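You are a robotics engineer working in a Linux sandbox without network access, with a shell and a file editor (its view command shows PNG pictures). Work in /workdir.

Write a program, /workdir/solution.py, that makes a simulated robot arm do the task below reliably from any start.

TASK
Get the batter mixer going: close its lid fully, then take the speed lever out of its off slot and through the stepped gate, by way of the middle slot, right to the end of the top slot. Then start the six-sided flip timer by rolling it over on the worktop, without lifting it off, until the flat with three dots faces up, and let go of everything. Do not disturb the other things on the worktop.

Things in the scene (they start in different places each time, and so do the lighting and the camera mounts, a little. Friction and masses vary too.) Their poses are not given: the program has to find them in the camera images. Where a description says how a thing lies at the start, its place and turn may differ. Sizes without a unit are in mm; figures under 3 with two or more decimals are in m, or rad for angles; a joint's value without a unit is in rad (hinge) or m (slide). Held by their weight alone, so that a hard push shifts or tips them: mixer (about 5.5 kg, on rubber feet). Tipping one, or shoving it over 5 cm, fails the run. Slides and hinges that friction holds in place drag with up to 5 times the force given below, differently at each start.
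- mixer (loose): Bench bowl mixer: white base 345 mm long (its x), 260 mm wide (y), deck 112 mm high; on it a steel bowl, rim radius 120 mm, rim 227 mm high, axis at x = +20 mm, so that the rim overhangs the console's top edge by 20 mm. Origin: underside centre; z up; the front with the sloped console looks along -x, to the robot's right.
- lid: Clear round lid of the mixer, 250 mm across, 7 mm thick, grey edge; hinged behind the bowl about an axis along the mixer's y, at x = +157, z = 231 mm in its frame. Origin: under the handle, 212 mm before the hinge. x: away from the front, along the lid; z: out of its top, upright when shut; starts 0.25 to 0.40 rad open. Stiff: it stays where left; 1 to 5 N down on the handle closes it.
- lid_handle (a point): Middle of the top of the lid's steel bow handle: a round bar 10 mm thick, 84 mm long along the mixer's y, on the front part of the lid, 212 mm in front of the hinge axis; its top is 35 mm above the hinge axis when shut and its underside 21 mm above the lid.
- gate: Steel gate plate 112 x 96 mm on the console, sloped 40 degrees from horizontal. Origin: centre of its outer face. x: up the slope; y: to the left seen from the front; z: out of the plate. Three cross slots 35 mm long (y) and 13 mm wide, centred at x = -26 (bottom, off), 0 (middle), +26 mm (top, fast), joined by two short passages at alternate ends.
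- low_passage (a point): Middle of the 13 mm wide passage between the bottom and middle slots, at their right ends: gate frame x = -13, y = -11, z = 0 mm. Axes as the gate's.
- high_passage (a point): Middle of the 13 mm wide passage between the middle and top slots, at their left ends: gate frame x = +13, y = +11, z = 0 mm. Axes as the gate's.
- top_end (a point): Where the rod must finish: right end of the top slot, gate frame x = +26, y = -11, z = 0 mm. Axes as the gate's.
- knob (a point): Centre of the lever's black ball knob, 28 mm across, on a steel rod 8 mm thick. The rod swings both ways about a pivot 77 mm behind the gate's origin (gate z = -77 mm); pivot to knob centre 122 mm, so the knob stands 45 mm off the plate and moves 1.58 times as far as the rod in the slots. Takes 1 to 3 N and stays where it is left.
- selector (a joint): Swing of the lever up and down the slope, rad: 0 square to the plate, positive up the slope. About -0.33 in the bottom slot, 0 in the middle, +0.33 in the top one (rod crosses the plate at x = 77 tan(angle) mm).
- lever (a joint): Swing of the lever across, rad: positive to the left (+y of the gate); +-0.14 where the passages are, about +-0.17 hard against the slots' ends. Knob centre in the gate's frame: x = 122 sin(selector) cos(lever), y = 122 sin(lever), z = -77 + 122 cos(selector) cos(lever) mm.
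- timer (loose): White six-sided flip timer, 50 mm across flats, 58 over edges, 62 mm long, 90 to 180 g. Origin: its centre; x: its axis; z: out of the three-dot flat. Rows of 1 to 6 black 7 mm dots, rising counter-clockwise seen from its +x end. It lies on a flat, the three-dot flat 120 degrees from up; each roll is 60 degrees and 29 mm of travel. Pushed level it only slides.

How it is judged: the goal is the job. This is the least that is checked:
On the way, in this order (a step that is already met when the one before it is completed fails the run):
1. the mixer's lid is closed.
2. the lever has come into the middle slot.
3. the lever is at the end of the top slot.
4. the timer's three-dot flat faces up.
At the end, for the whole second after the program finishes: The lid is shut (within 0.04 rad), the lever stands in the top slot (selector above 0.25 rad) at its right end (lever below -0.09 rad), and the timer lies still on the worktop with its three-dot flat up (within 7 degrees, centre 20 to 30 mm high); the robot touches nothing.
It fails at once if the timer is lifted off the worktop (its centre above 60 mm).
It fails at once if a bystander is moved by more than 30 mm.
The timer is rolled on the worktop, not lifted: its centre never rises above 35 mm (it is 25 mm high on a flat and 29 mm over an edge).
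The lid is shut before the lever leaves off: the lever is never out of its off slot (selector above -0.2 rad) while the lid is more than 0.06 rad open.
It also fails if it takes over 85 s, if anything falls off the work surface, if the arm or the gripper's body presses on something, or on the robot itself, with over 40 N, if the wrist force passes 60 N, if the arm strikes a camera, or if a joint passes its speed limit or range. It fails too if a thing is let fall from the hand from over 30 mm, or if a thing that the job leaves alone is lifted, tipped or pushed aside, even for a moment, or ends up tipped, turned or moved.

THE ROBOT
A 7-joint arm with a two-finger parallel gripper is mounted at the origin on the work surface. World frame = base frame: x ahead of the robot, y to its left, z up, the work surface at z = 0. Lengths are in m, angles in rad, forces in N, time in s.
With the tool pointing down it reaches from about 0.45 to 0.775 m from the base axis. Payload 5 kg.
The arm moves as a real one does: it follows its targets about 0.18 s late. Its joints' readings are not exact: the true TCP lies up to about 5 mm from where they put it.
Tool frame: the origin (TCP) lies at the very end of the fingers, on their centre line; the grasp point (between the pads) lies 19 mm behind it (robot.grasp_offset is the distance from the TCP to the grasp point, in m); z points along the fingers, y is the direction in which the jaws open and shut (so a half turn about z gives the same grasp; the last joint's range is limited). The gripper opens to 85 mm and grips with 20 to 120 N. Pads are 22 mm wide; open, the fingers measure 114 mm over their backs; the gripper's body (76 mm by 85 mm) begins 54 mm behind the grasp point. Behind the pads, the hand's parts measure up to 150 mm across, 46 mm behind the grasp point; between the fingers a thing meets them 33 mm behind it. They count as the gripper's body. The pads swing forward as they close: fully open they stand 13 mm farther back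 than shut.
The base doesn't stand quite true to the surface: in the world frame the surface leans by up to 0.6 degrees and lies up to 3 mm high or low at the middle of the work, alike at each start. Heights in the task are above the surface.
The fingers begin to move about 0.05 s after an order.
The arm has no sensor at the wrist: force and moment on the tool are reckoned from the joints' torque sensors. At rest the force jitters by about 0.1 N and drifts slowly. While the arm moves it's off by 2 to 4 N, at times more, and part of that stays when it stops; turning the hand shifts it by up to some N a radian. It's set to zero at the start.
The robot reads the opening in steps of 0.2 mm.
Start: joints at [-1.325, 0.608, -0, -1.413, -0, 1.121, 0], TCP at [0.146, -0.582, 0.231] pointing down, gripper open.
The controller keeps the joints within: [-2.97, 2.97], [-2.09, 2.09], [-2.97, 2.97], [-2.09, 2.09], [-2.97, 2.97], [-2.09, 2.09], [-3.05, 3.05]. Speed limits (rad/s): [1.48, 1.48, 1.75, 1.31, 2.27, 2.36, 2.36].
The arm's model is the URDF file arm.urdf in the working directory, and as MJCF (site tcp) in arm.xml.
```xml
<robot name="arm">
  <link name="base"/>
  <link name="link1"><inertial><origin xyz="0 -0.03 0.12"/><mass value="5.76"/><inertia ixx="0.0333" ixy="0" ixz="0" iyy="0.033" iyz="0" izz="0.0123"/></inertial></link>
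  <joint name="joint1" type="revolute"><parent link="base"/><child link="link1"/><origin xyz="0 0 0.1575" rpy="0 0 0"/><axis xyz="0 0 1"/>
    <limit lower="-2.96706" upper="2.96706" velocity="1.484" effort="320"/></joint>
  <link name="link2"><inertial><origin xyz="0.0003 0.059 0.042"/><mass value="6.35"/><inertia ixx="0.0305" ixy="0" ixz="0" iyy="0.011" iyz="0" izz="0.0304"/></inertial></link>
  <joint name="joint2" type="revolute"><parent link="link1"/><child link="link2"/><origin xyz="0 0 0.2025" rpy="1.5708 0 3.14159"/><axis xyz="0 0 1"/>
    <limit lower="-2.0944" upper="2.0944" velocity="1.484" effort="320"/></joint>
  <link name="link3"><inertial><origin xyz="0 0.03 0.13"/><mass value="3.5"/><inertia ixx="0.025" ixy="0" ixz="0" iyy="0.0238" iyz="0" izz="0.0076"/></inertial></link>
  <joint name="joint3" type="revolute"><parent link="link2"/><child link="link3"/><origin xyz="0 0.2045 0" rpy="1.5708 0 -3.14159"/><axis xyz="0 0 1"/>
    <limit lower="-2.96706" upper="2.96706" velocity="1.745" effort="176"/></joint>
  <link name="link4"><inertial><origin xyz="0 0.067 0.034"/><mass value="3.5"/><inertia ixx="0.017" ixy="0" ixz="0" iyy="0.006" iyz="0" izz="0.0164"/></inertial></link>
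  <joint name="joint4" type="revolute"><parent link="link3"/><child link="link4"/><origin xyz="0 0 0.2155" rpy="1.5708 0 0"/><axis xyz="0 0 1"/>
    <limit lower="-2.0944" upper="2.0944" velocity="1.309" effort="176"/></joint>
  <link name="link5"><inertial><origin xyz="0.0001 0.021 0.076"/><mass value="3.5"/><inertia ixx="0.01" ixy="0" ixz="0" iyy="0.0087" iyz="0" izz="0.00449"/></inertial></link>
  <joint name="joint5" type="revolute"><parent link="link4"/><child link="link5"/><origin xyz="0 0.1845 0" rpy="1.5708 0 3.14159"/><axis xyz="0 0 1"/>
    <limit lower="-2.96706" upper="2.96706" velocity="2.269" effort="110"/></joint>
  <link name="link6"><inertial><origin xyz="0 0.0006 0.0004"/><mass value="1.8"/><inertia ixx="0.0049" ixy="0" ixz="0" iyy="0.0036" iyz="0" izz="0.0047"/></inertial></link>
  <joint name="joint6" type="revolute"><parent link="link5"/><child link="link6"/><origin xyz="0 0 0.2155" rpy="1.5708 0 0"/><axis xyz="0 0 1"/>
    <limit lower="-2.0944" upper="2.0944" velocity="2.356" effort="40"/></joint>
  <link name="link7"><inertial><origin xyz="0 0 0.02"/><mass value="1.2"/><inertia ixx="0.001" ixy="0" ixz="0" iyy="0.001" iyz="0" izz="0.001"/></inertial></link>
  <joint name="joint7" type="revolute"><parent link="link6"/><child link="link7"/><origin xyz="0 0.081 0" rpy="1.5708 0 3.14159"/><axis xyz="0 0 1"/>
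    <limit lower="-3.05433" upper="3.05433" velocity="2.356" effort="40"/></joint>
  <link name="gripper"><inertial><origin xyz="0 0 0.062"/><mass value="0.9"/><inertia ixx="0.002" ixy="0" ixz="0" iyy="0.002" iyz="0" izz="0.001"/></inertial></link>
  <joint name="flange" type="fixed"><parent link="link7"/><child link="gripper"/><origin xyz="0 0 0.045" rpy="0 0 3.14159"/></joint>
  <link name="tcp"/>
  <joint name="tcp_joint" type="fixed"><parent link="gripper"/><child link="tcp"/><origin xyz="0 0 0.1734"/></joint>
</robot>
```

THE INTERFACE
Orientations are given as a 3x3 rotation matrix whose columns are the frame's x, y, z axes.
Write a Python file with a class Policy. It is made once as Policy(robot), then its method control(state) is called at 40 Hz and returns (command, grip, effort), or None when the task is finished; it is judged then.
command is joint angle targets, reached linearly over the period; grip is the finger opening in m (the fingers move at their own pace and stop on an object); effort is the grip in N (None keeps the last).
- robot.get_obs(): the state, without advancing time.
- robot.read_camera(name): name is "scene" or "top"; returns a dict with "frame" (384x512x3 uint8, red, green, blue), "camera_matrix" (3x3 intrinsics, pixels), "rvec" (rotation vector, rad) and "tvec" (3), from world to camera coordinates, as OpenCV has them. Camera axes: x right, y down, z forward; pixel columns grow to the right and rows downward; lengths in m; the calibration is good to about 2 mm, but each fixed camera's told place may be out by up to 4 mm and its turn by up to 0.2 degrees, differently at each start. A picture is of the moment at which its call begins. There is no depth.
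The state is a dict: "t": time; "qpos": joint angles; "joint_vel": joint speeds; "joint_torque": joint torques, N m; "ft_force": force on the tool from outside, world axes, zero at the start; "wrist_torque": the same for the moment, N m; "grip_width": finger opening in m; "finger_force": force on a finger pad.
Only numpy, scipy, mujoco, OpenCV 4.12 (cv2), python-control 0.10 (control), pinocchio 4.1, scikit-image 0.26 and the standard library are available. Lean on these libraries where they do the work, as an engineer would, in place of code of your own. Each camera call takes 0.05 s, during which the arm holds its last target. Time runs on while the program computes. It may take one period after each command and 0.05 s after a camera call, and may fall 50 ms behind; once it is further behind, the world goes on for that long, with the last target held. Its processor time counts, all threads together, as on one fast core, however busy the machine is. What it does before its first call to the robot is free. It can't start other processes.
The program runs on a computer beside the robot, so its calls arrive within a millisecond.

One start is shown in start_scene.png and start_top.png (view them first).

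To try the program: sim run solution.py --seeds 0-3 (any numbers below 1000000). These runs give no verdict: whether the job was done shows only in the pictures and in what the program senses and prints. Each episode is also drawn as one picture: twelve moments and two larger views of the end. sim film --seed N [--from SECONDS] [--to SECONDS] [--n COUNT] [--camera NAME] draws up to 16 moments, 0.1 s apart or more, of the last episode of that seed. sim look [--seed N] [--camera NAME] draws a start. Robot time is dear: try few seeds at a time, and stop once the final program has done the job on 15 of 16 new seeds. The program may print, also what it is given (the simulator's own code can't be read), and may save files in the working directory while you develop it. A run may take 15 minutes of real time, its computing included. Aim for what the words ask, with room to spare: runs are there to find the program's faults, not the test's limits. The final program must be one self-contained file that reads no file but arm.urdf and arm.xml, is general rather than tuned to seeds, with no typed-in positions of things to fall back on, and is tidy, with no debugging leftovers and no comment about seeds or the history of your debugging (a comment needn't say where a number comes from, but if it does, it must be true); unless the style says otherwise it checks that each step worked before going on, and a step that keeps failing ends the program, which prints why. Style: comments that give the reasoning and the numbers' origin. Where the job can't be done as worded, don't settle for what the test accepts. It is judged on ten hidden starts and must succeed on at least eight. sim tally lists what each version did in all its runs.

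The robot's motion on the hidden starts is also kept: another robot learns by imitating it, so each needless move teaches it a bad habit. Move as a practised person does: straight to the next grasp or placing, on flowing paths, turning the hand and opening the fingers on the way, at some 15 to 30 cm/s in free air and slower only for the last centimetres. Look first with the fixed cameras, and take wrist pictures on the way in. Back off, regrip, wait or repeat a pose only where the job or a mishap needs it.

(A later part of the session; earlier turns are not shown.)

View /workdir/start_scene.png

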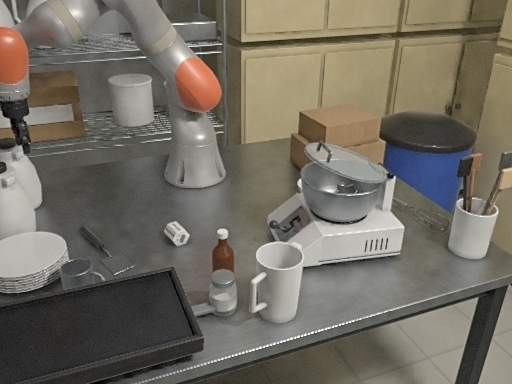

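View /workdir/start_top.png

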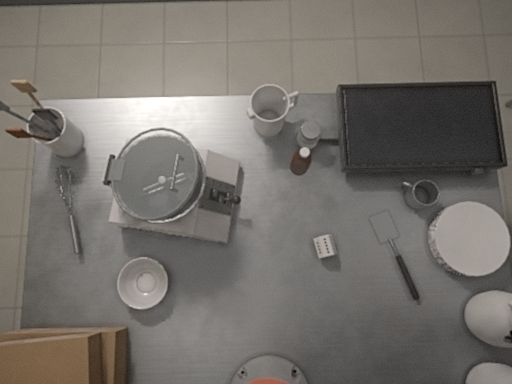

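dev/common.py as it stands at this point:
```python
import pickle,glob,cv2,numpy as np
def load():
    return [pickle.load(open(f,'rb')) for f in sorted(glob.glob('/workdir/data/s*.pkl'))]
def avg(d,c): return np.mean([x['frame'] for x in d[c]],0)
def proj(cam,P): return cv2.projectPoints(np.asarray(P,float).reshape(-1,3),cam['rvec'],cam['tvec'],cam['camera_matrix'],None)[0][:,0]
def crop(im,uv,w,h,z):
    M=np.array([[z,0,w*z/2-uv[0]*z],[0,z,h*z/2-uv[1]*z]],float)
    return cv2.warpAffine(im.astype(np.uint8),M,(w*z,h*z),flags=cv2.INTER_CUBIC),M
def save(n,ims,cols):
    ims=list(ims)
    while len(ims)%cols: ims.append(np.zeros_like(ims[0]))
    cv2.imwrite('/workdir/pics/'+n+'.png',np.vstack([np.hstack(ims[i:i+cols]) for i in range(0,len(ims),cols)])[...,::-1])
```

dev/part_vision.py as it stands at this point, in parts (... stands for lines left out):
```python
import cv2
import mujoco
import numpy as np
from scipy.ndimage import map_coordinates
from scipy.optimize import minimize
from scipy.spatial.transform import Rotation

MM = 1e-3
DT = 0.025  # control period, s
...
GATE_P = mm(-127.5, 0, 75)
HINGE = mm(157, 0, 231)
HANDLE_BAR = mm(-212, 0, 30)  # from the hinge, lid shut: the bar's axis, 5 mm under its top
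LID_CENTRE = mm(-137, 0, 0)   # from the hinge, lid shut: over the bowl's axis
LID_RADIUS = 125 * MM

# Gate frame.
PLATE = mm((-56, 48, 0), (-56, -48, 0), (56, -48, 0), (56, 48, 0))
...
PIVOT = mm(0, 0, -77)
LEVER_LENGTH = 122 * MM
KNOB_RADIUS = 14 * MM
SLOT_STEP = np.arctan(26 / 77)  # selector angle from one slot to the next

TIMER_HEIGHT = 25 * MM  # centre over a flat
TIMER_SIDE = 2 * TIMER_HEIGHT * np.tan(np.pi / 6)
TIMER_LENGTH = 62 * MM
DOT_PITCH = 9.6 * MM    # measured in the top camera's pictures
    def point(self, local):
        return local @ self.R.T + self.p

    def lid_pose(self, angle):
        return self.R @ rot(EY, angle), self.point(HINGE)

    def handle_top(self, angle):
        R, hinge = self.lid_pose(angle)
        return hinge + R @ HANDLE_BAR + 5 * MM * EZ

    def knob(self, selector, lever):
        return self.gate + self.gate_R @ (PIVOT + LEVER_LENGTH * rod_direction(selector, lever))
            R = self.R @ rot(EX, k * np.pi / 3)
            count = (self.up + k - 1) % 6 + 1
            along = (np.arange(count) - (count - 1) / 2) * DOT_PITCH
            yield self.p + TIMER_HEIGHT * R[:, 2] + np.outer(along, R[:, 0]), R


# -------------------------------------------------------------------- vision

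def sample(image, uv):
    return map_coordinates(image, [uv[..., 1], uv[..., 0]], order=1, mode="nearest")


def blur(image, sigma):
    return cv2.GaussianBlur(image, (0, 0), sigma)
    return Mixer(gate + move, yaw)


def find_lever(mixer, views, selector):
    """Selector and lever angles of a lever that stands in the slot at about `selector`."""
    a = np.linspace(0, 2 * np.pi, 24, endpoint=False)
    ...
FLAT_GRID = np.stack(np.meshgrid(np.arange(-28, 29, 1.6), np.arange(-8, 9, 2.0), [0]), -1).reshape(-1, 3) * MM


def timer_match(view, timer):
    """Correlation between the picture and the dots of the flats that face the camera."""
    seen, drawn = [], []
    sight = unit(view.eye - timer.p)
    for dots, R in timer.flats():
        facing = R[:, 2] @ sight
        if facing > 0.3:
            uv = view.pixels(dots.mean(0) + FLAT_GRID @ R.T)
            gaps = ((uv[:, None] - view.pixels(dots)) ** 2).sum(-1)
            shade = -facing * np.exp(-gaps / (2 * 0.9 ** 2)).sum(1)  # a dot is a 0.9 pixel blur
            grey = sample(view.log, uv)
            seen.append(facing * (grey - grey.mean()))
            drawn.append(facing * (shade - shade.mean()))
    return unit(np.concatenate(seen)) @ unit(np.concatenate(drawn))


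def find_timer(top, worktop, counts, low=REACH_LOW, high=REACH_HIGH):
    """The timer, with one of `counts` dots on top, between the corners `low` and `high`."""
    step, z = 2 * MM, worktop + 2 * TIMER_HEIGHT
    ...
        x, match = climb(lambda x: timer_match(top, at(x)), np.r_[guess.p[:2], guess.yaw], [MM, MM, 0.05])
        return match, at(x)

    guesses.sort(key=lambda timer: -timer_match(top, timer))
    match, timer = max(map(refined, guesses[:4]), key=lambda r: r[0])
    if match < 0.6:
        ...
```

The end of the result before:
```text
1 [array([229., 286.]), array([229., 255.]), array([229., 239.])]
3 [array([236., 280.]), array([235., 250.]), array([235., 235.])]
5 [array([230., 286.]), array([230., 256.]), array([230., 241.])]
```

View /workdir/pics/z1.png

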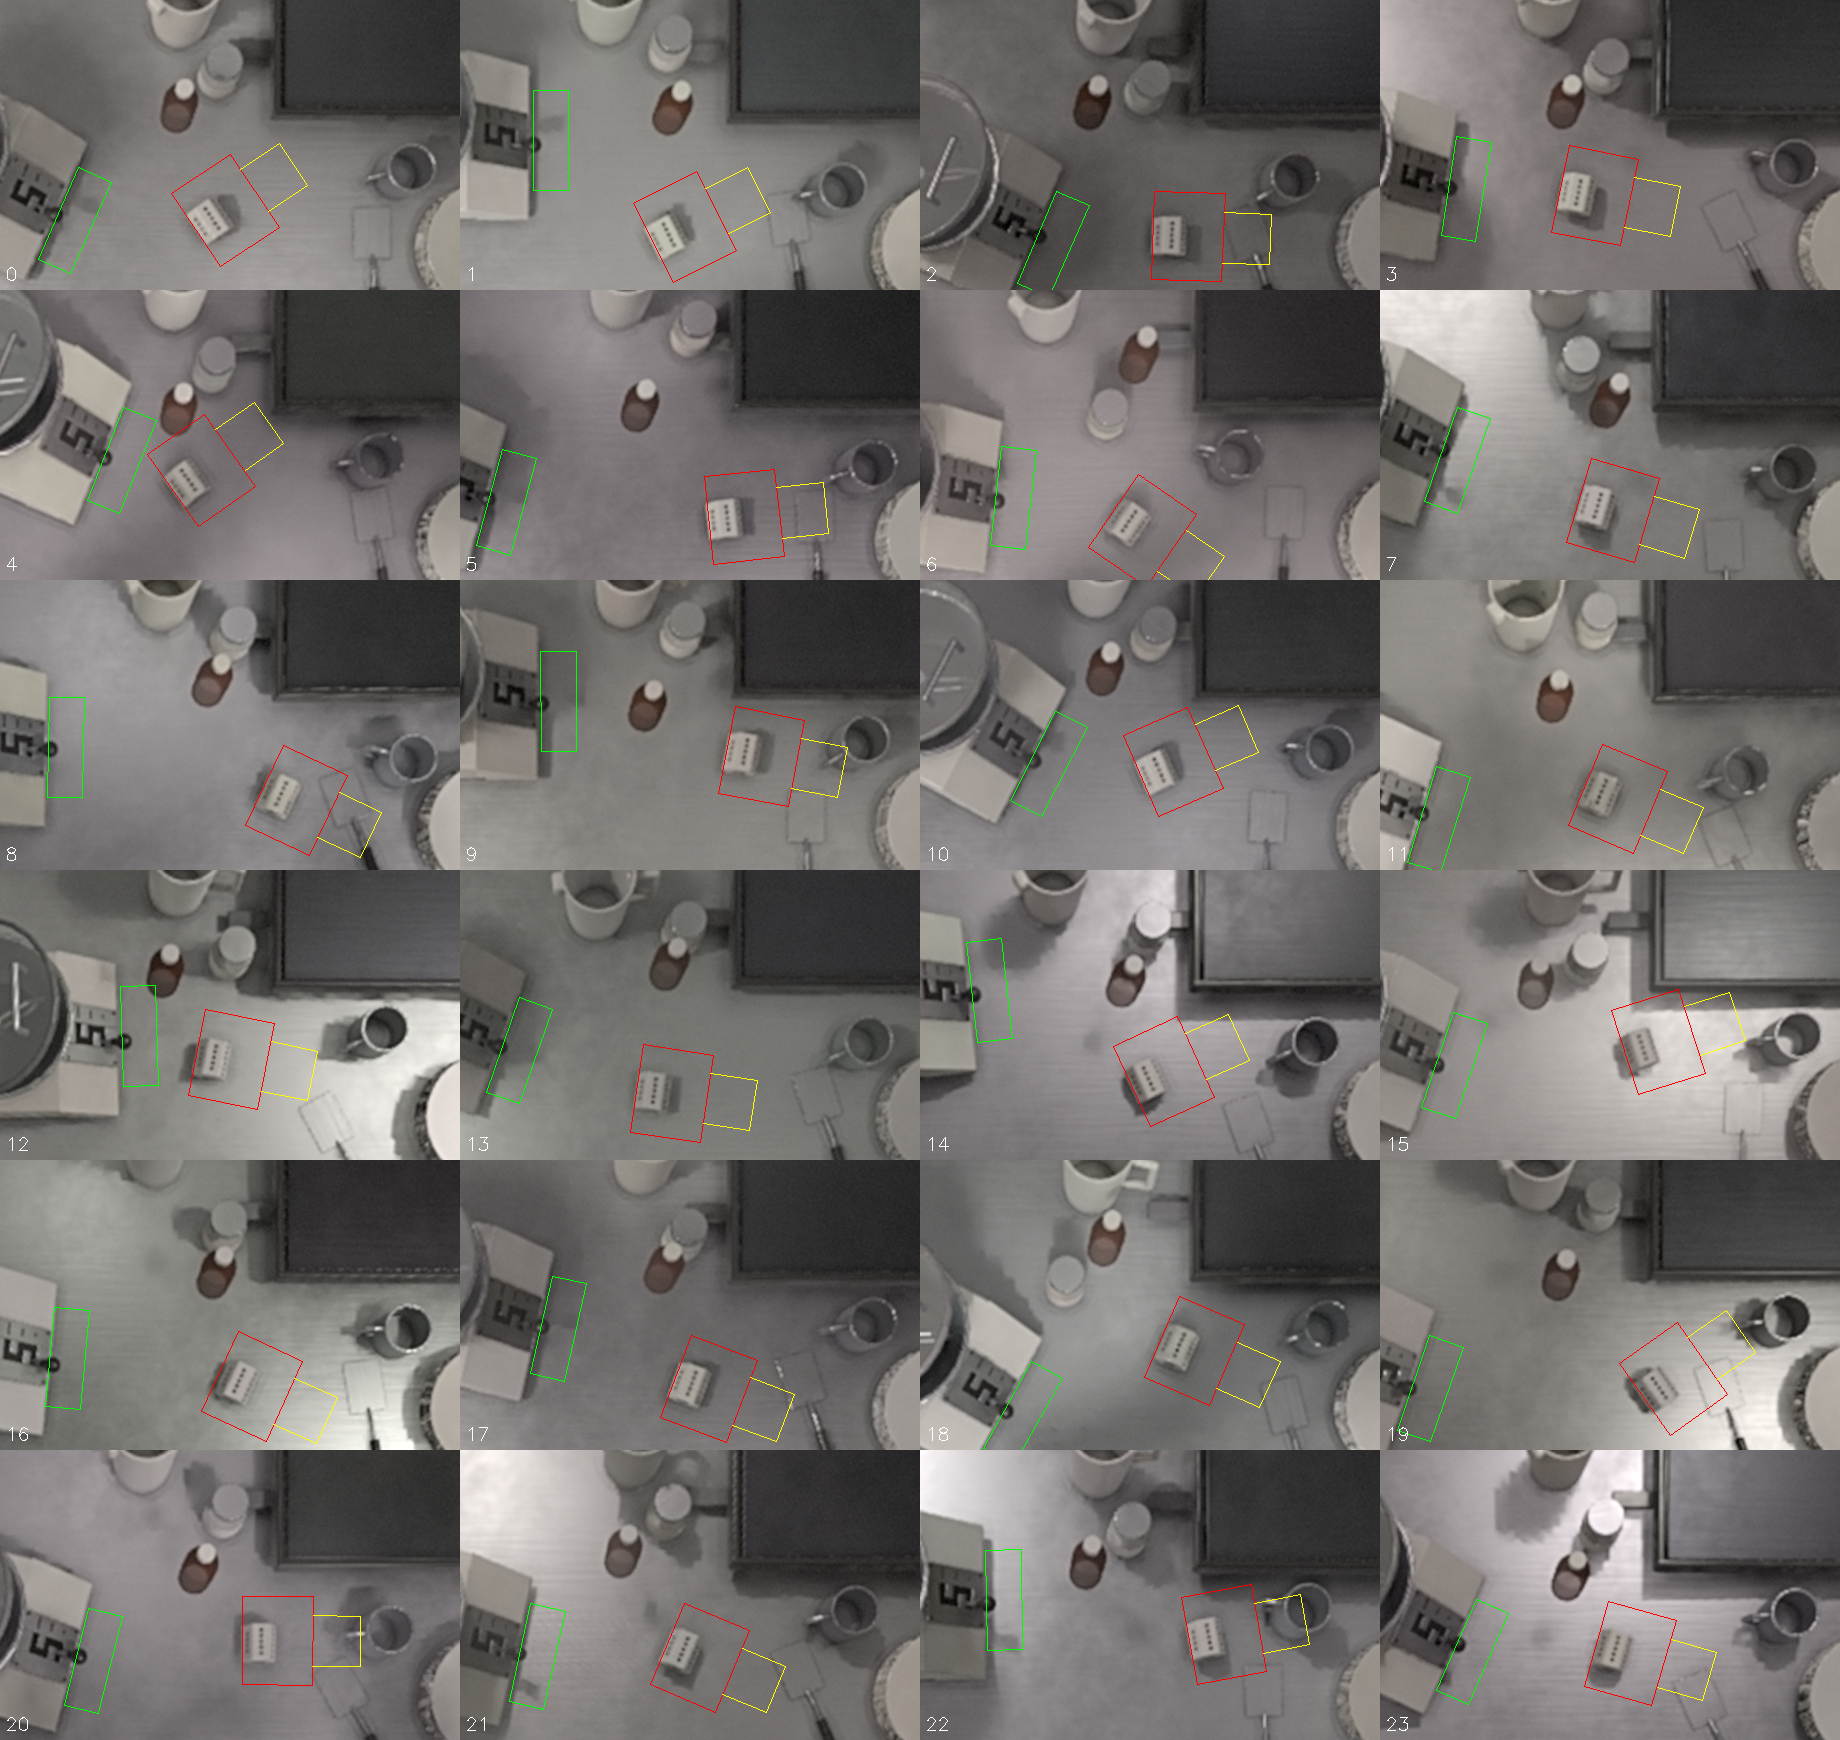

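```bash
cd /workdir/dev; python - <<'E'
s=open('part_vision.py').read()
s=s.replace("from scipy.spatial.transform import Rotation\n","")
s=s.replace('''LID_CENTRE = mm(-137, 0, 0)   # from the hinge, lid shut: over the bowl's axis
LID_RADIUS = 125 * MM
''','''BOWL_AXIS = mm(20, 0, 0)
LID_RADIUS = 125 * MM
''')
s=s.replace('''    def lid_pose(self, angle):
        return self.R @ rot(EY, angle), self.point(HINGE)

    def handle_top(self, angle):
        R, hinge = self.lid_pose(angle)
        return hinge + R @ HANDLE_BAR + 5 * MM * EZ
''','''    def handle_top(self, lid_angle):
        return self.point(HINGE + rot(EY, lid_angle) @ HANDLE_BAR + 5 * MM * EZ)
''')
s=s.replace('''SLOT_STEP = np.arctan(26 / 77)  # selector angle from one slot to the next
''','''SLOT_STEP = np.arctan(26 / 77)  # selector angle from one slot to the next
SLOT_END = 0.17                 # lever angle hard against a slot's end
SLOT_PLAY = 0.03                # selector angle from a slot's middle to its side (2.5 mm in 77)
''')
s=s.replace('''            yield self.p + TIMER_HEIGHT * R[:, 2] + np.outer(along, R[:, 0]), R
''','''            yield self.p + TIMER_HEIGHT * R[:, 2] + np.outer(along, R[:, 0]), R

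    def way_to_three(self):
        """+1 if the shorter way is a positive turn about its x, which lowers the count; else -1."""
        return 1 if (self.up - 3) % 6 <= 3 else -1

    def rolled(self, way):
        return Timer(self.p - way * TIMER_SIDE * self.R[:, 1], self.yaw, (self.up - way - 1) % 6 + 1)
''')
a=s.index('def find_lever'); b=s.index('FLAT_GRID')
s=s[:a]+'''def find_lever(mixer, views, selectors):
    """The lever's selector angle, out of `selectors`, and its lever angle, from the black knob."""
    a = np.linspace(0, 2 * np.pi, 24, endpoint=False)
    ring = np.c_[np.cos(a), np.sin(a)]
    radii = [KNOB_RADIUS * np.linalg.norm(view.jacobian(mixer.gate), 2) for view in views]

    def dark_disc(angles):
        knob, total = mixer.knob(*angles), 0.0
        for view, r in zip(views, radii):
            outside, inside = sample(view.soft, view.pixels(knob) + np.array([ring * (r + 0.8), ring * (r - 0.8)]))
            total += np.tanh((outside - inside) / 0.3).mean()
        return total / len(views)

    angles = max(((s, l) for s in selectors for l in np.linspace(-SLOT_END, SLOT_END, 35)), key=dark_disc)
    if dark_disc(angles) < 0.3:  # about 0.7 when both cameras see the knob
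        raise Failure("the lever's knob is not to be seen")
    return np.array(angles)


'''+s[b:]
a=s.index('def timer_match'); b=s.index('def find_timer')
s=s[:a]+'''def timer_match(view, timer):
    """Correlation of the picture with the dots, averaged over the flats that face the camera."""
    matches, weights = [], []
    sight = unit(view.eye - timer.p)
    for dots, R in timer.flats():
        facing = R[:, 2] @ sight
        if facing > 0.3:
            uv = view.pixels(dots.mean(0) + FLAT_GRID @ R.T)
            gaps = ((uv[:, None] - view.pixels(dots)) ** 2).sum(-1)
            drawn = -np.exp(-gaps / (2 * 0.9 ** 2)).sum(1)  # a dot shows as a 0.9 pixel blur
            seen = sample(view.log, uv)
            matches.append(unit(drawn - drawn.mean()) @ unit(seen - seen.mean() + 1e-9))
            weights.append(facing - 0.3)
    return np.average(matches, weights=weights)


'''+s[b:]
s=s.replace("def find_timer(top, worktop","def find_timer(view, worktop")
a=s.index('def find_timer')
s=s[:a]+s[a:].replace('top.plan','view.plan').replace('top.eye','view.eye').replace('(top, at','(view, at').replace('(top, timer','(view, timer')
s+='''

def find_clutter(top, timer):
    """Points on strong edges around the timer: whatever the hand had better not lean over."""
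    step, low = 3 * MM, timer.p[:2] - 0.3
    plan = blur(top.plan(timer.p[2] + TIMER_HEIGHT, low, low + 0.6, step), 0.8)
    rows, cols = np.nonzero(np.hypot(*np.gradient(plan)) > 0.09)  # above the steel's grain and soft shadows
    points = low + np.c_[cols, rows] * step
    return points[np.linalg.norm(points - timer.p[:2], axis=1) > 75 * MM]  # less the timer and its shadow
'''
open('part_vision.py','w').write(s)
E
cat > part_arm.py <<'E'


# ------------------------------------------------------------------- the arm

JOINT_RANGE = np.array([2.97, 2.09, 2.97, 2.09, 2.97, 2.09, 3.05])
JOINT_SPEED = np.array([1.48, 1.48, 1.75, 1.31, 2.27, 2.36, 2.36])
SHOULDER = mm(0, 0, 360)
WRIST_TO_TCP = 299.4 * MM
NEAREST_WRIST = 0.43  # from the shoulder; the elbow reaches its limit at 0.41
# Measured: the arm follows its targets after a 0.08 s delay and a 0.1 s first-order lag.
# Commanding ahead by the speed times LEAD cancels the lag; the delay remains.
LEAD = 0.09
DELAY = 0.125  # with the control period, s


class Kinematics:
    def __init__(self):
        self.model = mujoco.MjModel.from_xml_path("arm.xml")
        self.data = mujoco.MjData(self.model)

    def forward(self, q):
        self.data.qpos[:] = q
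        mujoco.mj_kinematics(self.model, self.data)
        return self.data.site_xpos[0].copy(), self.data.site_xmat[0].reshape(3, 3).copy()

    def inverse(self, p, R, q):
        """The joints for a pose close to that of q, by the least motion of the joints."""
        q, J = q.copy(), np.zeros((6, 7))
        for _ in range(3):
            now_p, now_R = self.forward(q)
            mujoco.mj_comPos(self.model, self.data)
            mujoco.mj_jacSite(self.model, self.data, J[:3], J[3:], 0)
            error = np.r_[p - now_p, rotation_vector(R @ now_R.T)]
            q += J.T @ np.linalg.solve(J @ J.T + 1e-5 * np.eye(6), error)
        return q


def rotation_vector(R):
    return Rotation.from_matrix(R).as_rotvec()


def pointing_down(jaws):
    """The tool's frame when it points down with its jaws opening along a level direction."""
    return np.c_[np.cross(jaws, -EZ), jaws, -EZ]


def wrist(p, R):
    return p - WRIST_TO_TCP * R[:, 2]


def in_reach(p, R):
    return np.linalg.norm(wrist(p, R) - SHOULDER) > NEAREST_WRIST


def ease(u):
    u = np.clip(u, 0, 1)
    return u * u * (3 - 2 * u)


def pace(length, speed, accel, start=0.0, end=0.0):
    """The distance covered after each period, speeding up from `start` and slowing to `end`."""
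    s, v = 0.0, start
    while s < length:
        braking = np.sqrt((accel * DT / 2) ** 2 + end ** 2 + 2 * accel * (length - s)) - accel * DT / 2
        v = min(v + accel * DT, speed, max(braking, end, 2 * MM))
        s = min(s + v * DT, length)
        yield s


def creep(length, speed):
    return np.arange(1, length / (speed * DT)) * speed * DT


# ------------------------------------------------------------------- the job

AIR_SPEED, AIR_ACCEL = 0.3, 0.45
TURN_SPEED = 0.9        # rad/s, the hand's fastest turning in the air
CREEP_SPEED = 12 * MM   # the arm is about 15 N/mm stiff (measured): 0.1 s of delay adds 18 N
STOP_FORCE = 6.0        # over the running drag; three times the force's noise in motion
COMPLIANCE = 0.3 * MM   # m/s for each N; with 15 N/mm and the delay this settles without ringing
ATTEMPTS = 3

KNOB_OPENING = 52 * MM  # 12 mm to spare on each side
KNOB_DEPTH = 13 * MM    # TCP past the knob's centre, which then lies well within the pads
TIMER_OPENING = 78 * MM
TIMER_DEPTH = 13 * MM   # TCP past the axis: clear of the worktop, and the timer clear of the palm
TIMER_PRESS = 8.0       # N; keeps the timer's edge on the worktop despite 2 to 4 N of force error
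ROLL_TIME = 1.6         # s, for 60 degrees


class Mishap(Failure):
    """A step went wrong in a way that a new look and another try may mend."""


class LeverGrip:
    """The hand's pose on the knob for any angles of the lever."""

    def __init__(self, mixer, jaws):
        self.mixer, self.down = mixer, pointing_down(jaws)
        # Near the base the wrist has to lean outward, or the elbow would reach its limit.
        corners = [(s, l) for s in (-SLOT_STEP, 0, SLOT_STEP) for l in (-SLOT_END, SLOT_END)]
        for self.lean in np.radians(np.arange(0, 31, 3)):
            if all(in_reach(*self.pose(angles)) for angles in corners):
                return
        raise Failure("the lever is out of reach")

    def pose(self, angles):
        selector, lever = angles
        # Nearly upright at the off slot, to stay above things on the worktop; tilted 30 degrees
        # at the top slot, where the gripper's body passes the bowl's rim with 20 mm to spare.
        tilt = np.radians(20 + 10 * selector / SLOT_STEP)
        # The ball spins freely about the jaws' axis only, so the hand swings across with the rod.
        across = self.mixer.gate_R @ rot(EY, selector) @ -EX
        R = (rot(across, lever) @ rot(self.mixer.R[:, 1], -tilt)
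             @ rot(self.mixer.R[:, 0], self.lean) @ self.down)
        return self.mixer.knob(selector, lever) + KNOB_DEPTH * R[:, 2], R


def timer_grip(timer, jaws, tilt):
    """The hand's pose on the timer's two ends, turned by `tilt` about the timer's x."""
    R = rot(timer.R[:, 0], tilt) @ pointing_down(jaws)
    return timer.p + TIMER_DEPTH * R[:, 2], R


def choose_tilt(timer, way, jaws, mixer, clutter):
    """The hand's tilt at the start of a roll: 30 degrees back, unless something is in the way."""
    local = (clutter - timer.p[:2]) @ timer.R[:2, :2]
    ahead = -way * local[np.abs(local[:, 0]) < 60 * MM, 1]  # in the lane of the gripper's body
    room_behind = -ahead[ahead < 0].max(initial=-1.0)
    room_ahead = ahead[ahead > 0].min(initial=1.0) - TIMER_SIDE

    def overhang(tilt):  # how far out the body (40 mm to its side) is lower than a mug or jar
        return 95 * MM * np.tan(tilt) + 40 * MM / np.cos(tilt)

    def merit(back):
        poses = (timer_grip(timer, jaws, -way * back),
                 timer_grip(timer.rolled(way), jaws, way * (np.pi / 3 - back)))
        bowl = min(np.linalg.norm((wrist(*pose) - mixer.point(BOWL_AXIS))[:2]) for pose in poses)
        possible = all(in_reach(*pose) for pose in poses) and bowl > LID_RADIUS + 0.11  # the wrist's bulk
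        room = min(room_behind - overhang(back), room_ahead - overhang(np.pi / 3 - back), 20 * MM)
        return possible, room, -abs(back - np.pi / 6)

    back = max(np.radians(np.arange(5, 46, 5)), key=merit)
    if not merit(back)[0]:
        raise Failure("there is no room to roll the timer")
    return -way * back


class Policy:
    """The job is written as a generator: each step sets the hand's target and yields a period."""

    def __init__(self, robot):
        self.kinematics = Kinematics()
        self.robot = robot
        self.state = robot.get_obs()
        self.q = self.q_goal = np.array(self.state["qpos"])
        self.p, self.R = self.kinematics.forward(self.q)
        self.opening, self.effort = self.state["grip_width"], 20.0
        self.force_zero = np.zeros(3)
        self.script = self.run()

    def control(self, state):
        self.state = state
        if self.q is self.q_goal:
            if next(self.script, "finished"):
                return None
            self.q_goal = self.kinematics.inverse(self.p, self.R, self.q)
        # A step too fast for a joint is spread over several periods.
        step = self.q_goal - self.q
        periods = np.ceil(np.max(np.abs(step) / (0.8 * JOINT_SPEED * DT)))
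        step = step / max(periods, 1)
        self.q = self.q + step if periods > 1 else self.q_goal
        limit = JOINT_RANGE - 0.01
        return np.clip(self.q + step * LEAD / DT, -limit, limit), self.opening, self.effort

    def run(self):
        try:
            top, scene = self.look()
            mixer = find_mixer(top, scene)
            lever = find_lever(mixer, (top, scene), [-SLOT_STEP])
            timer = find_timer(top, mixer.p[2], counts=(1, 5))  # the three is 120 degrees from up
            clutter = find_clutter(top, timer)
            yield from self.close_lid(mixer)
            yield from self.shift_lever(mixer, lever)
            yield from self.turn_timer(timer, mixer, clutter)
            print("Done: lid shut, lever at the end of the top slot, three dots up.")
        except Failure as failure:
            print(f"Stopped: {failure}.")

    # ---- senses and simple motions

    def look(self):
        shots = [self.robot.read_camera(name) for name in ("top", "scene")]
        return [View(shot) for shot in shots]

    def force(self):
        return self.state["ft_force"] - self.force_zero

    def zero_force(self):
        """The reading shifts by several N with the arm's pose, so it is zeroed before each contact."""
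        self.force_zero = np.array(self.state["ft_force"])

    def jaws_along(self, direction):
        """Of the two ways round for the jaws, the one that turns the last joint less far."""
        def last_joint(jaws):
            turn = np.arctan2(np.cross(self.R[:, 1], jaws)[2], self.R[:, 1] @ jaws)
            return abs(turn)
        return min((direction, -direction), key=last_joint)

    def wait(self, seconds):
        for _ in range(round(seconds / DT)):
            yield

    def travel(self, controls, R, opening=None, end_speed=0.0):
        """Fly along the Bezier curve with these further control points, turning to R on the way."""
        points = BPoly(np.array([self.p, *controls])[:, None], [0, 1])(np.linspace(0, 1, 400))
        arc = np.r_[0, np.cumsum(np.linalg.norm(np.diff(points, axis=0), axis=1))]
        start_R, turn = self.R, rotation_vector(R @ self.R.T)
        speed = min(AIR_SPEED, TURN_SPEED * 0.9 * arc[-1] / (1.5 * np.linalg.norm(turn) + 1e-6))
        self.zero_force()
        for s in pace(arc[-1], speed, AIR_ACCEL, end=end_speed):
            self.p = np.array([np.interp(s, arc, column) for column in points.T])
            self.R = rot(turn, ease(s / (0.9 * arc[-1]))) @ start_R
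            if opening is not None and s > 0.3 * arc[-1]:  # once clear of what was held
                self.opening = opening
            yield

    def grasp(self, size, effort, what):
        yield from self.wait(DELAY)
        self.zero_force()
        self.opening, self.effort = size - 12 * MM, effort
        for _ in range(round(0.8 / DT)):
            yield
            if self.state["finger_force"] > 0.7 * effort:
                break
        self.check_grip(size, what)

    def check_grip(self, size, what):
        if abs(self.state["grip_width"] - size) > 5 * MM:
            raise Mishap(f"the {what} is not between the fingers")

    def release(self, opening):
        self.opening = opening
        for _ in range(round(0.5 / DT)):
            yield
            if self.state["grip_width"] > opening - 6 * MM:
                break

    def withdraw(self, opening):
        """Let go and move far enough out for the cameras to see what was held."""
        yield from self.release(opening)
        yield from self.travel([self.p - 0.03 * self.R[:, 2] + 0.07 * EZ], self.R)
        yield from self.wait(DELAY)

    # ---- 1. the lid

    def close_lid(self, mixer):
        """Sweep the shut fingertips down the handle's arc until the lid is felt to land."""
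        radius = np.linalg.norm(HANDLE_BAR)
        first, near, speed = 0.44, 0.04, 0.1  # rad: above the widest start; 8 mm from shut
        entry = mixer.handle_top(first)
        along = unit(mixer.handle_top(first - 0.01) - entry)
        over = entry - 0.06 * along
        yield from self.travel([self.p + [0.3, 0.25, 0.1], over + 0.2 * unit((self.p - over) * [1, 1, 0]), over, entry],
                               pointing_down(self.jaws_along(mixer.R[:, 1])), opening=0.0, end_speed=speed)
        self.zero_force()
        sweep = (first - near) * radius
        # The last stretch reaches 40 mm further: fingers that missed the handle shut the lid by its top.
        distances = [*pace(sweep, speed, 0.25, speed, CREEP_SPEED), *(sweep + creep(50 * MM, CREEP_SPEED))]
        drags = []
        for s in distances:
            angle = first - s / radius
            self.p = mixer.handle_top(angle)
            yield
            push = self.force()[2]
            if angle > 2 * near:
                drags.append(push)
                if push > 35:  # the hinge drags with 25 N at the most
                    raise Failure("the lid is jammed")
            elif push > np.median(drags[-8:]) + STOP_FORCE:
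                if angle > 1.5 * near:
                    raise Failure("the lid stopped short of shut")
                return
        raise Failure("the lid was not felt to shut")

    # ---- 2. the lever

    def shift_lever(self, mixer, angles):
        grip = LeverGrip(mixer, self.jaws_along(mixer.R[:, 1]))
        # The first approach hops off the handle and round the lid's front edge.
        via = [self.p + 0.05 * EZ, self.p + 0.04 * EZ - 0.17 * mixer.R[:, 0]]
        for attempt in range(1, ATTEMPTS + 1):
            try:
                p, R = grip.pose(angles)
                yield from self.travel([*via, p - (0.1 if via else 0.04) * R[:, 2], p], R, KNOB_OPENING)
                yield from self.grasp(2 * KNOB_RADIUS, 20.0, "knob")
                yield from self.run_gate(grip, angles)
                yield from self.release(KNOB_OPENING)
                return
            except Mishap as mishap:
                print(f"Lever, try {attempt}: {mishap}.")
                yield from self.withdraw(KNOB_OPENING)
                angles, via = find_lever(mixer, self.look(), np.linspace(-SLOT_STEP, SLOT_STEP, 17)), []
        raise Failure("the lever would not go through the gate")

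    def run_gate(self, grip, angles):
        """Across each slot and up the passage at its end, from wherever the lever stands.

        The first slot's end is felt for, which takes out the cameras' and the arm's error;
        the last one is too, as proof that the lever is home. Between them the rod keeps
        2 mm off the outer walls, which run on unbroken, and so stays wide of the inner corners.
        """
        first = int(np.floor((angles[0] + 2 * SLOT_PLAY) / SLOT_STEP))
        first = max(first, -1)
        self.offset = np.zeros(3)
        for slot in range(first, 2):
            side = 1 if slot == 0 else -1
            inside = side * (SLOT_END - 0.018)
            end = np.array([angles[0], side * SLOT_END])
            feel = slot in (first, 1)
            angles = yield from self.slide(grip, angles, end if feel else [angles[0], inside], end, feel)
            if slot < 1:
                above = (slot + 1) * SLOT_STEP
                angles = yield from self.slide(grip, angles, [above + 0.3 * SLOT_PLAY, inside],
                                               [above + SLOT_PLAY, inside], feel=False)
        # Ease off the slot's end before letting go.
        start, goal = self.p, grip.pose(angles)[0] + self.offset
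        for u in np.linspace(0, 1, 6)[1:]:
            self.p = start + (goal - start) * u
            yield

    def slide(self, grip, start, goal, wall, feel):
        """Move the held knob to `goal`, or with `feel` until it stops; returns the angles reached.

        The hand gives way to forces across the motion. A stop is taken for the wall at the
        angles `wall` if it comes near enough, and then corrects the hand's offset.
        """
        goal, wall = np.asarray(goal), np.asarray(wall)
        length = np.linalg.norm(goal - start) * LEVER_LENGTH
        heading = unit(goal - start if length > MM else wall * EY[:2]) / LEVER_LENGTH  # rad per m
        if feel:
            brisk = max(length - 5 * MM, 0)
            distances = [*pace(brisk, 0.06, 0.25, end=CREEP_SPEED), *(brisk + creep(17 * MM, CREEP_SPEED))]
        else:
            distances = pace(length, 0.06, 0.25)
        overshoot, drags = self.p - grip.pose(start)[0] - self.offset, []
        for s in distances:
            angles = start + heading * s
            p, self.R = grip.pose(angles)
            overshoot = 0.75 * overshoot
            self.p = p + self.offset + overshoot
            yield
            self.check_grip(2 * KNOB_RADIUS, "knob")
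            along = unit(grip.mixer.knob(*(angles + heading * MM)) - grip.mixer.knob(*angles))
            drag = -self.force() @ along
            across = self.force() + drag * along
            self.offset += COMPLIANCE * DT * across * max(0, 1 - 2.0 / (np.linalg.norm(across) + 1e-9))
            usual = np.median(drags) if len(drags) > 3 else 15.0  # the most the lever may drag
            if drag > usual + STOP_FORCE:
                # Pads and rod give by 1 mm for 8 N (measured).
                here, R = self.kinematics.forward(self.state["qpos"])
                knob = here - KNOB_DEPTH * R[:, 2] - along * drag / 8 * MM
                beyond = (knob - self.offset - grip.mixer.knob(*wall)) @ along
                if beyond < -10 * MM:
                    raise Mishap("the lever stopped short")
                self.offset += beyond * along
                return wall
            if s > 8 * MM:
                drags.append(drag)
        if feel:
            raise Mishap("the slot's end was not felt")
        return goal

    # ---- 3. the timer

    def turn_timer(self, timer, mixer, clutter):
        jaws = self.jaws_along(timer.R[:, 0])
        # The first approach backs off the knob and arcs high enough to clear bottles and jars.
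        via = [self.p - 0.09 * self.R[:, 2]]
        for attempt in range(1, ATTEMPTS + 1):
            try:
                while timer.up != 3:
                    way = timer.way_to_three()
                    tilt = choose_tilt(timer, way, jaws, mixer, clutter)
                    if via is None:
                        yield from self.swing_back(timer, jaws, tilt)
                    else:
                        p, R = timer_grip(timer, jaws, tilt)
                        yield from self.travel([*via, p + (0.2 if via else 0.08) * EZ, p], R, TIMER_OPENING)
                        via = None
                    yield from self.grasp(TIMER_LENGTH, 50.0, "timer")
                    yield from self.roll(timer, way)
                    timer = timer.rolled(way)
                    yield from self.release(TIMER_OPENING)
            except Mishap as mishap:
                print(f"Timer, try {attempt}: {mishap}.")
            yield from self.withdraw(TIMER_OPENING)
            timer = self.read_timer(timer)
            if timer.up == 3:
                return
            print(f"Timer, try {attempt}: {timer.up} dots are up.")
            jaws, via = self.jaws_along(timer.R[:, 0]), []
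        raise Failure("the timer would not roll to three dots")

    def read_timer(self, expected):
        worktop, near = expected.p[2] - TIMER_HEIGHT, expected.p[:2]
        for name in ("top", "scene"):  # the arm or a bottle may hide it from one camera
            try:
                return find_timer(View(self.robot.read_camera(name)), worktop, range(1, 7), near - 0.09, near + 0.09)
            except Failure:
                continue
        raise Failure("the timer was rolled, but neither camera can read it")

    def swing_back(self, timer, jaws, tilt):
        """Turn the open hand about the timer's axis, ready for the next roll."""
        p, R = timer_grip(timer, jaws, tilt)
        start_R, turn = self.R, rotation_vector(R @ self.R.T)
        centre, angle = self.p - TIMER_DEPTH * self.R[:, 2], np.linalg.norm(turn)
        for a in pace(angle, 1.0, 3.0):
            self.R = rot(turn, a / angle) @ start_R
            self.p = centre + (timer.p - centre) * a / angle + TIMER_DEPTH * self.R[:, 2]
            yield

    def roll(self, timer, way):
        """Tip the held timer over its leading bottom edge, pressing that edge on the worktop."""
        edge = timer.p - way * TIMER_SIDE / 2 * timer.R[:, 1] - TIMER_HEIGHT * EZ
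        start_p, start_R, height = self.p, self.R, 0.0
        for t in np.arange(-0.15, ROLL_TIME + DELAY, DT):  # the press builds up before the turn begins
            turn = rot(timer.R[:, 0], way * np.pi / 3 * ease(t / ROLL_TIME))
            height += COMPLIANCE * DT * (self.force()[2] - TIMER_PRESS)
            self.p, self.R = edge + turn @ (start_p - edge) + height * EZ, turn @ start_R
            yield
            self.check_grip(TIMER_LENGTH, "timer")
            if abs(height) > 10 * MM:
                raise Mishap("the timer does not rest on the worktop")
E
sed -i 's/^from scipy.ndimage/from scipy.interpolate import BPoly\nfrom scipy.ndimage/; s/^from scipy.optimize import minimize/from scipy.optimize import minimize\nfrom scipy.spatial.transform import Rotation/' part_vision.py
cat part_vision.py part_arm.py > ../solution.py
cat > tv2.py <<'E'
import sys,os; sys.path.insert(0,'/workdir'); os.chdir('/workdir')
from common import *
from solution import *
D=load();ims=[]
for i,d in enumerate(D):
    top,sc=View(d['top'][0]),View(d['scene'][0]); m=find_mixer(top,sc); lv=find_lever(m,(top,sc),[-SLOT_STEP]); lv2=find_lever(m,(top,sc),np.linspace(-SLOT_STEP,SLOT_STEP,17))
    t=find_timer(top,m.p[2],(1,5)); c=find_clutter(top,t)
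    try: t2=find_timer(sc,m.p[2],range(1,7),t.p[:2]-.09,t.p[:2]+.09); s2=(t2.up,round(np.degrees(t2.yaw-t.yaw)),((t2.p-t.p)*1e3).round(1),round(timer_match(sc,t2),2))
    except Failure: s2=None
    t3=find_timer(top,m.p[2],range(1,7),t.p[:2]-.09,t.p[:2]+.09)
    a=choose_tilt(t,1,t.R[:,0],m,c);b=choose_tilt(t.rolled(1),1,t.R[:,0],m,c)
    print(i,lv.round(2),lv2.round(2),t.up,t3.up,round(np.degrees(t.yaw)),round(timer_match(top,t),2),round(timer_match(top,Timer(t.p,t.yaw+np.pi,5)),2),np.degrees([a,b,LeverGrip(m,m.R[:,1]).lean]).round(),s2)
    st=.0017;A=np.array([[0,-st,.87],[-st,0,.22],[0,0,.05],[0,0,1]])
    im=cv2.warpPerspective(d['top'][0]['frame'],top.P@A,(460,290),flags=cv2.INTER_CUBIC|cv2.WARP_INVERSE_MAP)
    for p in c: cv2.circle(im,(int((.22-p[1])/st),int((.87-p[0])/st)),0,(255,0,0))
    cv2.putText(im,'%d %d %d'%(i,np.degrees(a),np.degrees(b)),(5,280),0,.6,(255,255,0));ims.append(im)
save('z1',ims,4)
E
python tv2.py
```

View /workdir/pics/z1.png

```text
0 [-0.33  0.09] [-0.33  0.09] 5 5 34 0.94 0.83 [-25. -30.   6.] (5, 1, array([ 3.5, -2.7,  0. ]), np.float64(0.92))
1 [-0.33  0.13] [-0.33  0.13] 5 5 27 0.95 0.83 [-20. -25.   0.] (5, 1, array([ 6.1, -3. ,  0. ]), np.float64(0.92))
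2 [-0.33  0.02] [-0.33  0.02] 5 5 -2 0.96 0.84 [-35. -45.  15.] (4, 179, array([ 9.1, -0.2,  0. ]), np.float64(0.85))
3 [-0.33  0.07] [-0.33  0.07] 5 5 349 0.94 0.76 [-30. -30.   0.] (5, 0, array([1.8, 0.8, 0. ]), np.float64(0.92))
4 [-0.33  0.12] [-0.33  0.12] 5 5 36 0.93 0.79 [-30. -30.   0.] (5, 1, array([ 1. , -1.2,  0. ]), np.float64(0.89))
5 [-0.33  0.06] [-0.33  0.06] 5 5 6 0.96 0.85 [-30. -30.   0.] (5, 1, array([ 6.7, -2.8,  0. ]), np.float64(0.91))
6 [-0.33  0.1 ] [-0.33  0.1 ] 5 5 325 0.93 0.84 [-30. -30.   0.] (6, 2, array([ 1.8, -1. ,  0. ]), np.float64(0.88))
7 [-0.33  0.  ] [-0.28 -0.01] 5 5 344 0.92 0.79 [-30. -30.   0.] (5, -179, array([ 0.6, -0.3,  0. ]), np.float64(0.93))
8 [-0.33  0.06] [-0.33  0.06] 5 5 335 0.92 0.82 [-40. -45.   0.] (5, 0, array([3.2, 0.6, 0. ]), np.float64(0.93))
9 [-0.33  0.13] [-0.33  0.13] 5 5 349 0.95 0.84 [-35. -45.   0.] None
10 [-0.33  0.09] [-0.33  0.09] 5 5 24 0.95 0.82 [-30. -30.   0.] (5, 1, array([ 2.9, -1.1,  0. ]), np.float64(0.93))
11 [-0.33  0.01] [-0.33  0.01] 5 5 337 0.9 0.79 [-30. -30.   9.] (5, 0, array([ 0.8, -1. ,  0. ]), np.float64(0.91))
12 [-0.33  0.1 ] [-0.33  0.1 ] 5 5 349 0.95 0.82 [-25. -30.   0.] None
13 [-0.33  0.09] [-0.28  0.08] 5 5 352 0.94 0.81 [-30. -30.   0.] (6, -180, array([1.9, 1.6, 0. ]), np.float64(0.87))
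14 [-0.33  0.11] [-0.33  0.11] 5 5 24 0.93 0.85 [-45. -45.   0.] (5, 1, array([ 5.4, -2.2,  0. ]), np.float64(0.93))
15 [-0.33  0.11] [-0.33  0.11] 5 5 18 0.94 0.87 [-45. -45.   0.] (5, 1, array([2.1, 0. , 0. ]), np.float64(0.94))
16 [-0.33  0.13] [-0.33  0.13] 5 5 335 0.92 0.84 [-30. -30.   0.] (5, -1, array([ 4.1, -1.3,  0. ]), np.float64(0.93))
17 [-0.33  0.06] [-0.33  0.06] 5 5 339 0.93 0.79 [-30. -35.   0.] (5, 1, array([ 3.6, -2.9,  0. ]), np.float64(0.93))
18 [-0.33  0.1 ] [-0.33  0.1 ] 5 5 337 0.89 0.83 [-30. -30.  18.] None
19 [-0.33  0.13] [-0.33  0.13] 5 5 35 0.94 0.85 [-25. -35.   6.] (4, 0, array([4.8, 1. , 0. ]), np.float64(0.79))
20 [-0.33  0.01] [-0.33  0.01] 5 5 0 0.95 0.84 [-35. -45.   0.] (5, 1, array([0.7, 0.3, 0. ]), np.float64(0.91))
21 [-0.33  0.07] [-0.28  0.06] 5 5 337 0.92 0.83 [-30. -30.   0.] (5, 0, array([ 4. , -0.4,  0. ]), np.float64(0.93))
22 [-0.33  0.13] [-0.33  0.13] 5 5 10 0.97 0.84 [-45. -45.   0.] (5, 0, array([6.3, 1.4, 0. ]), np.float64(0.93))
23 [-0.33  0.04] [-0.33  0.04] 5 5 344 0.93 0.83 [-10. -25.   0.] (5, 0, array([5. , 0.7, 0. ]), np.float64(0.94))
```

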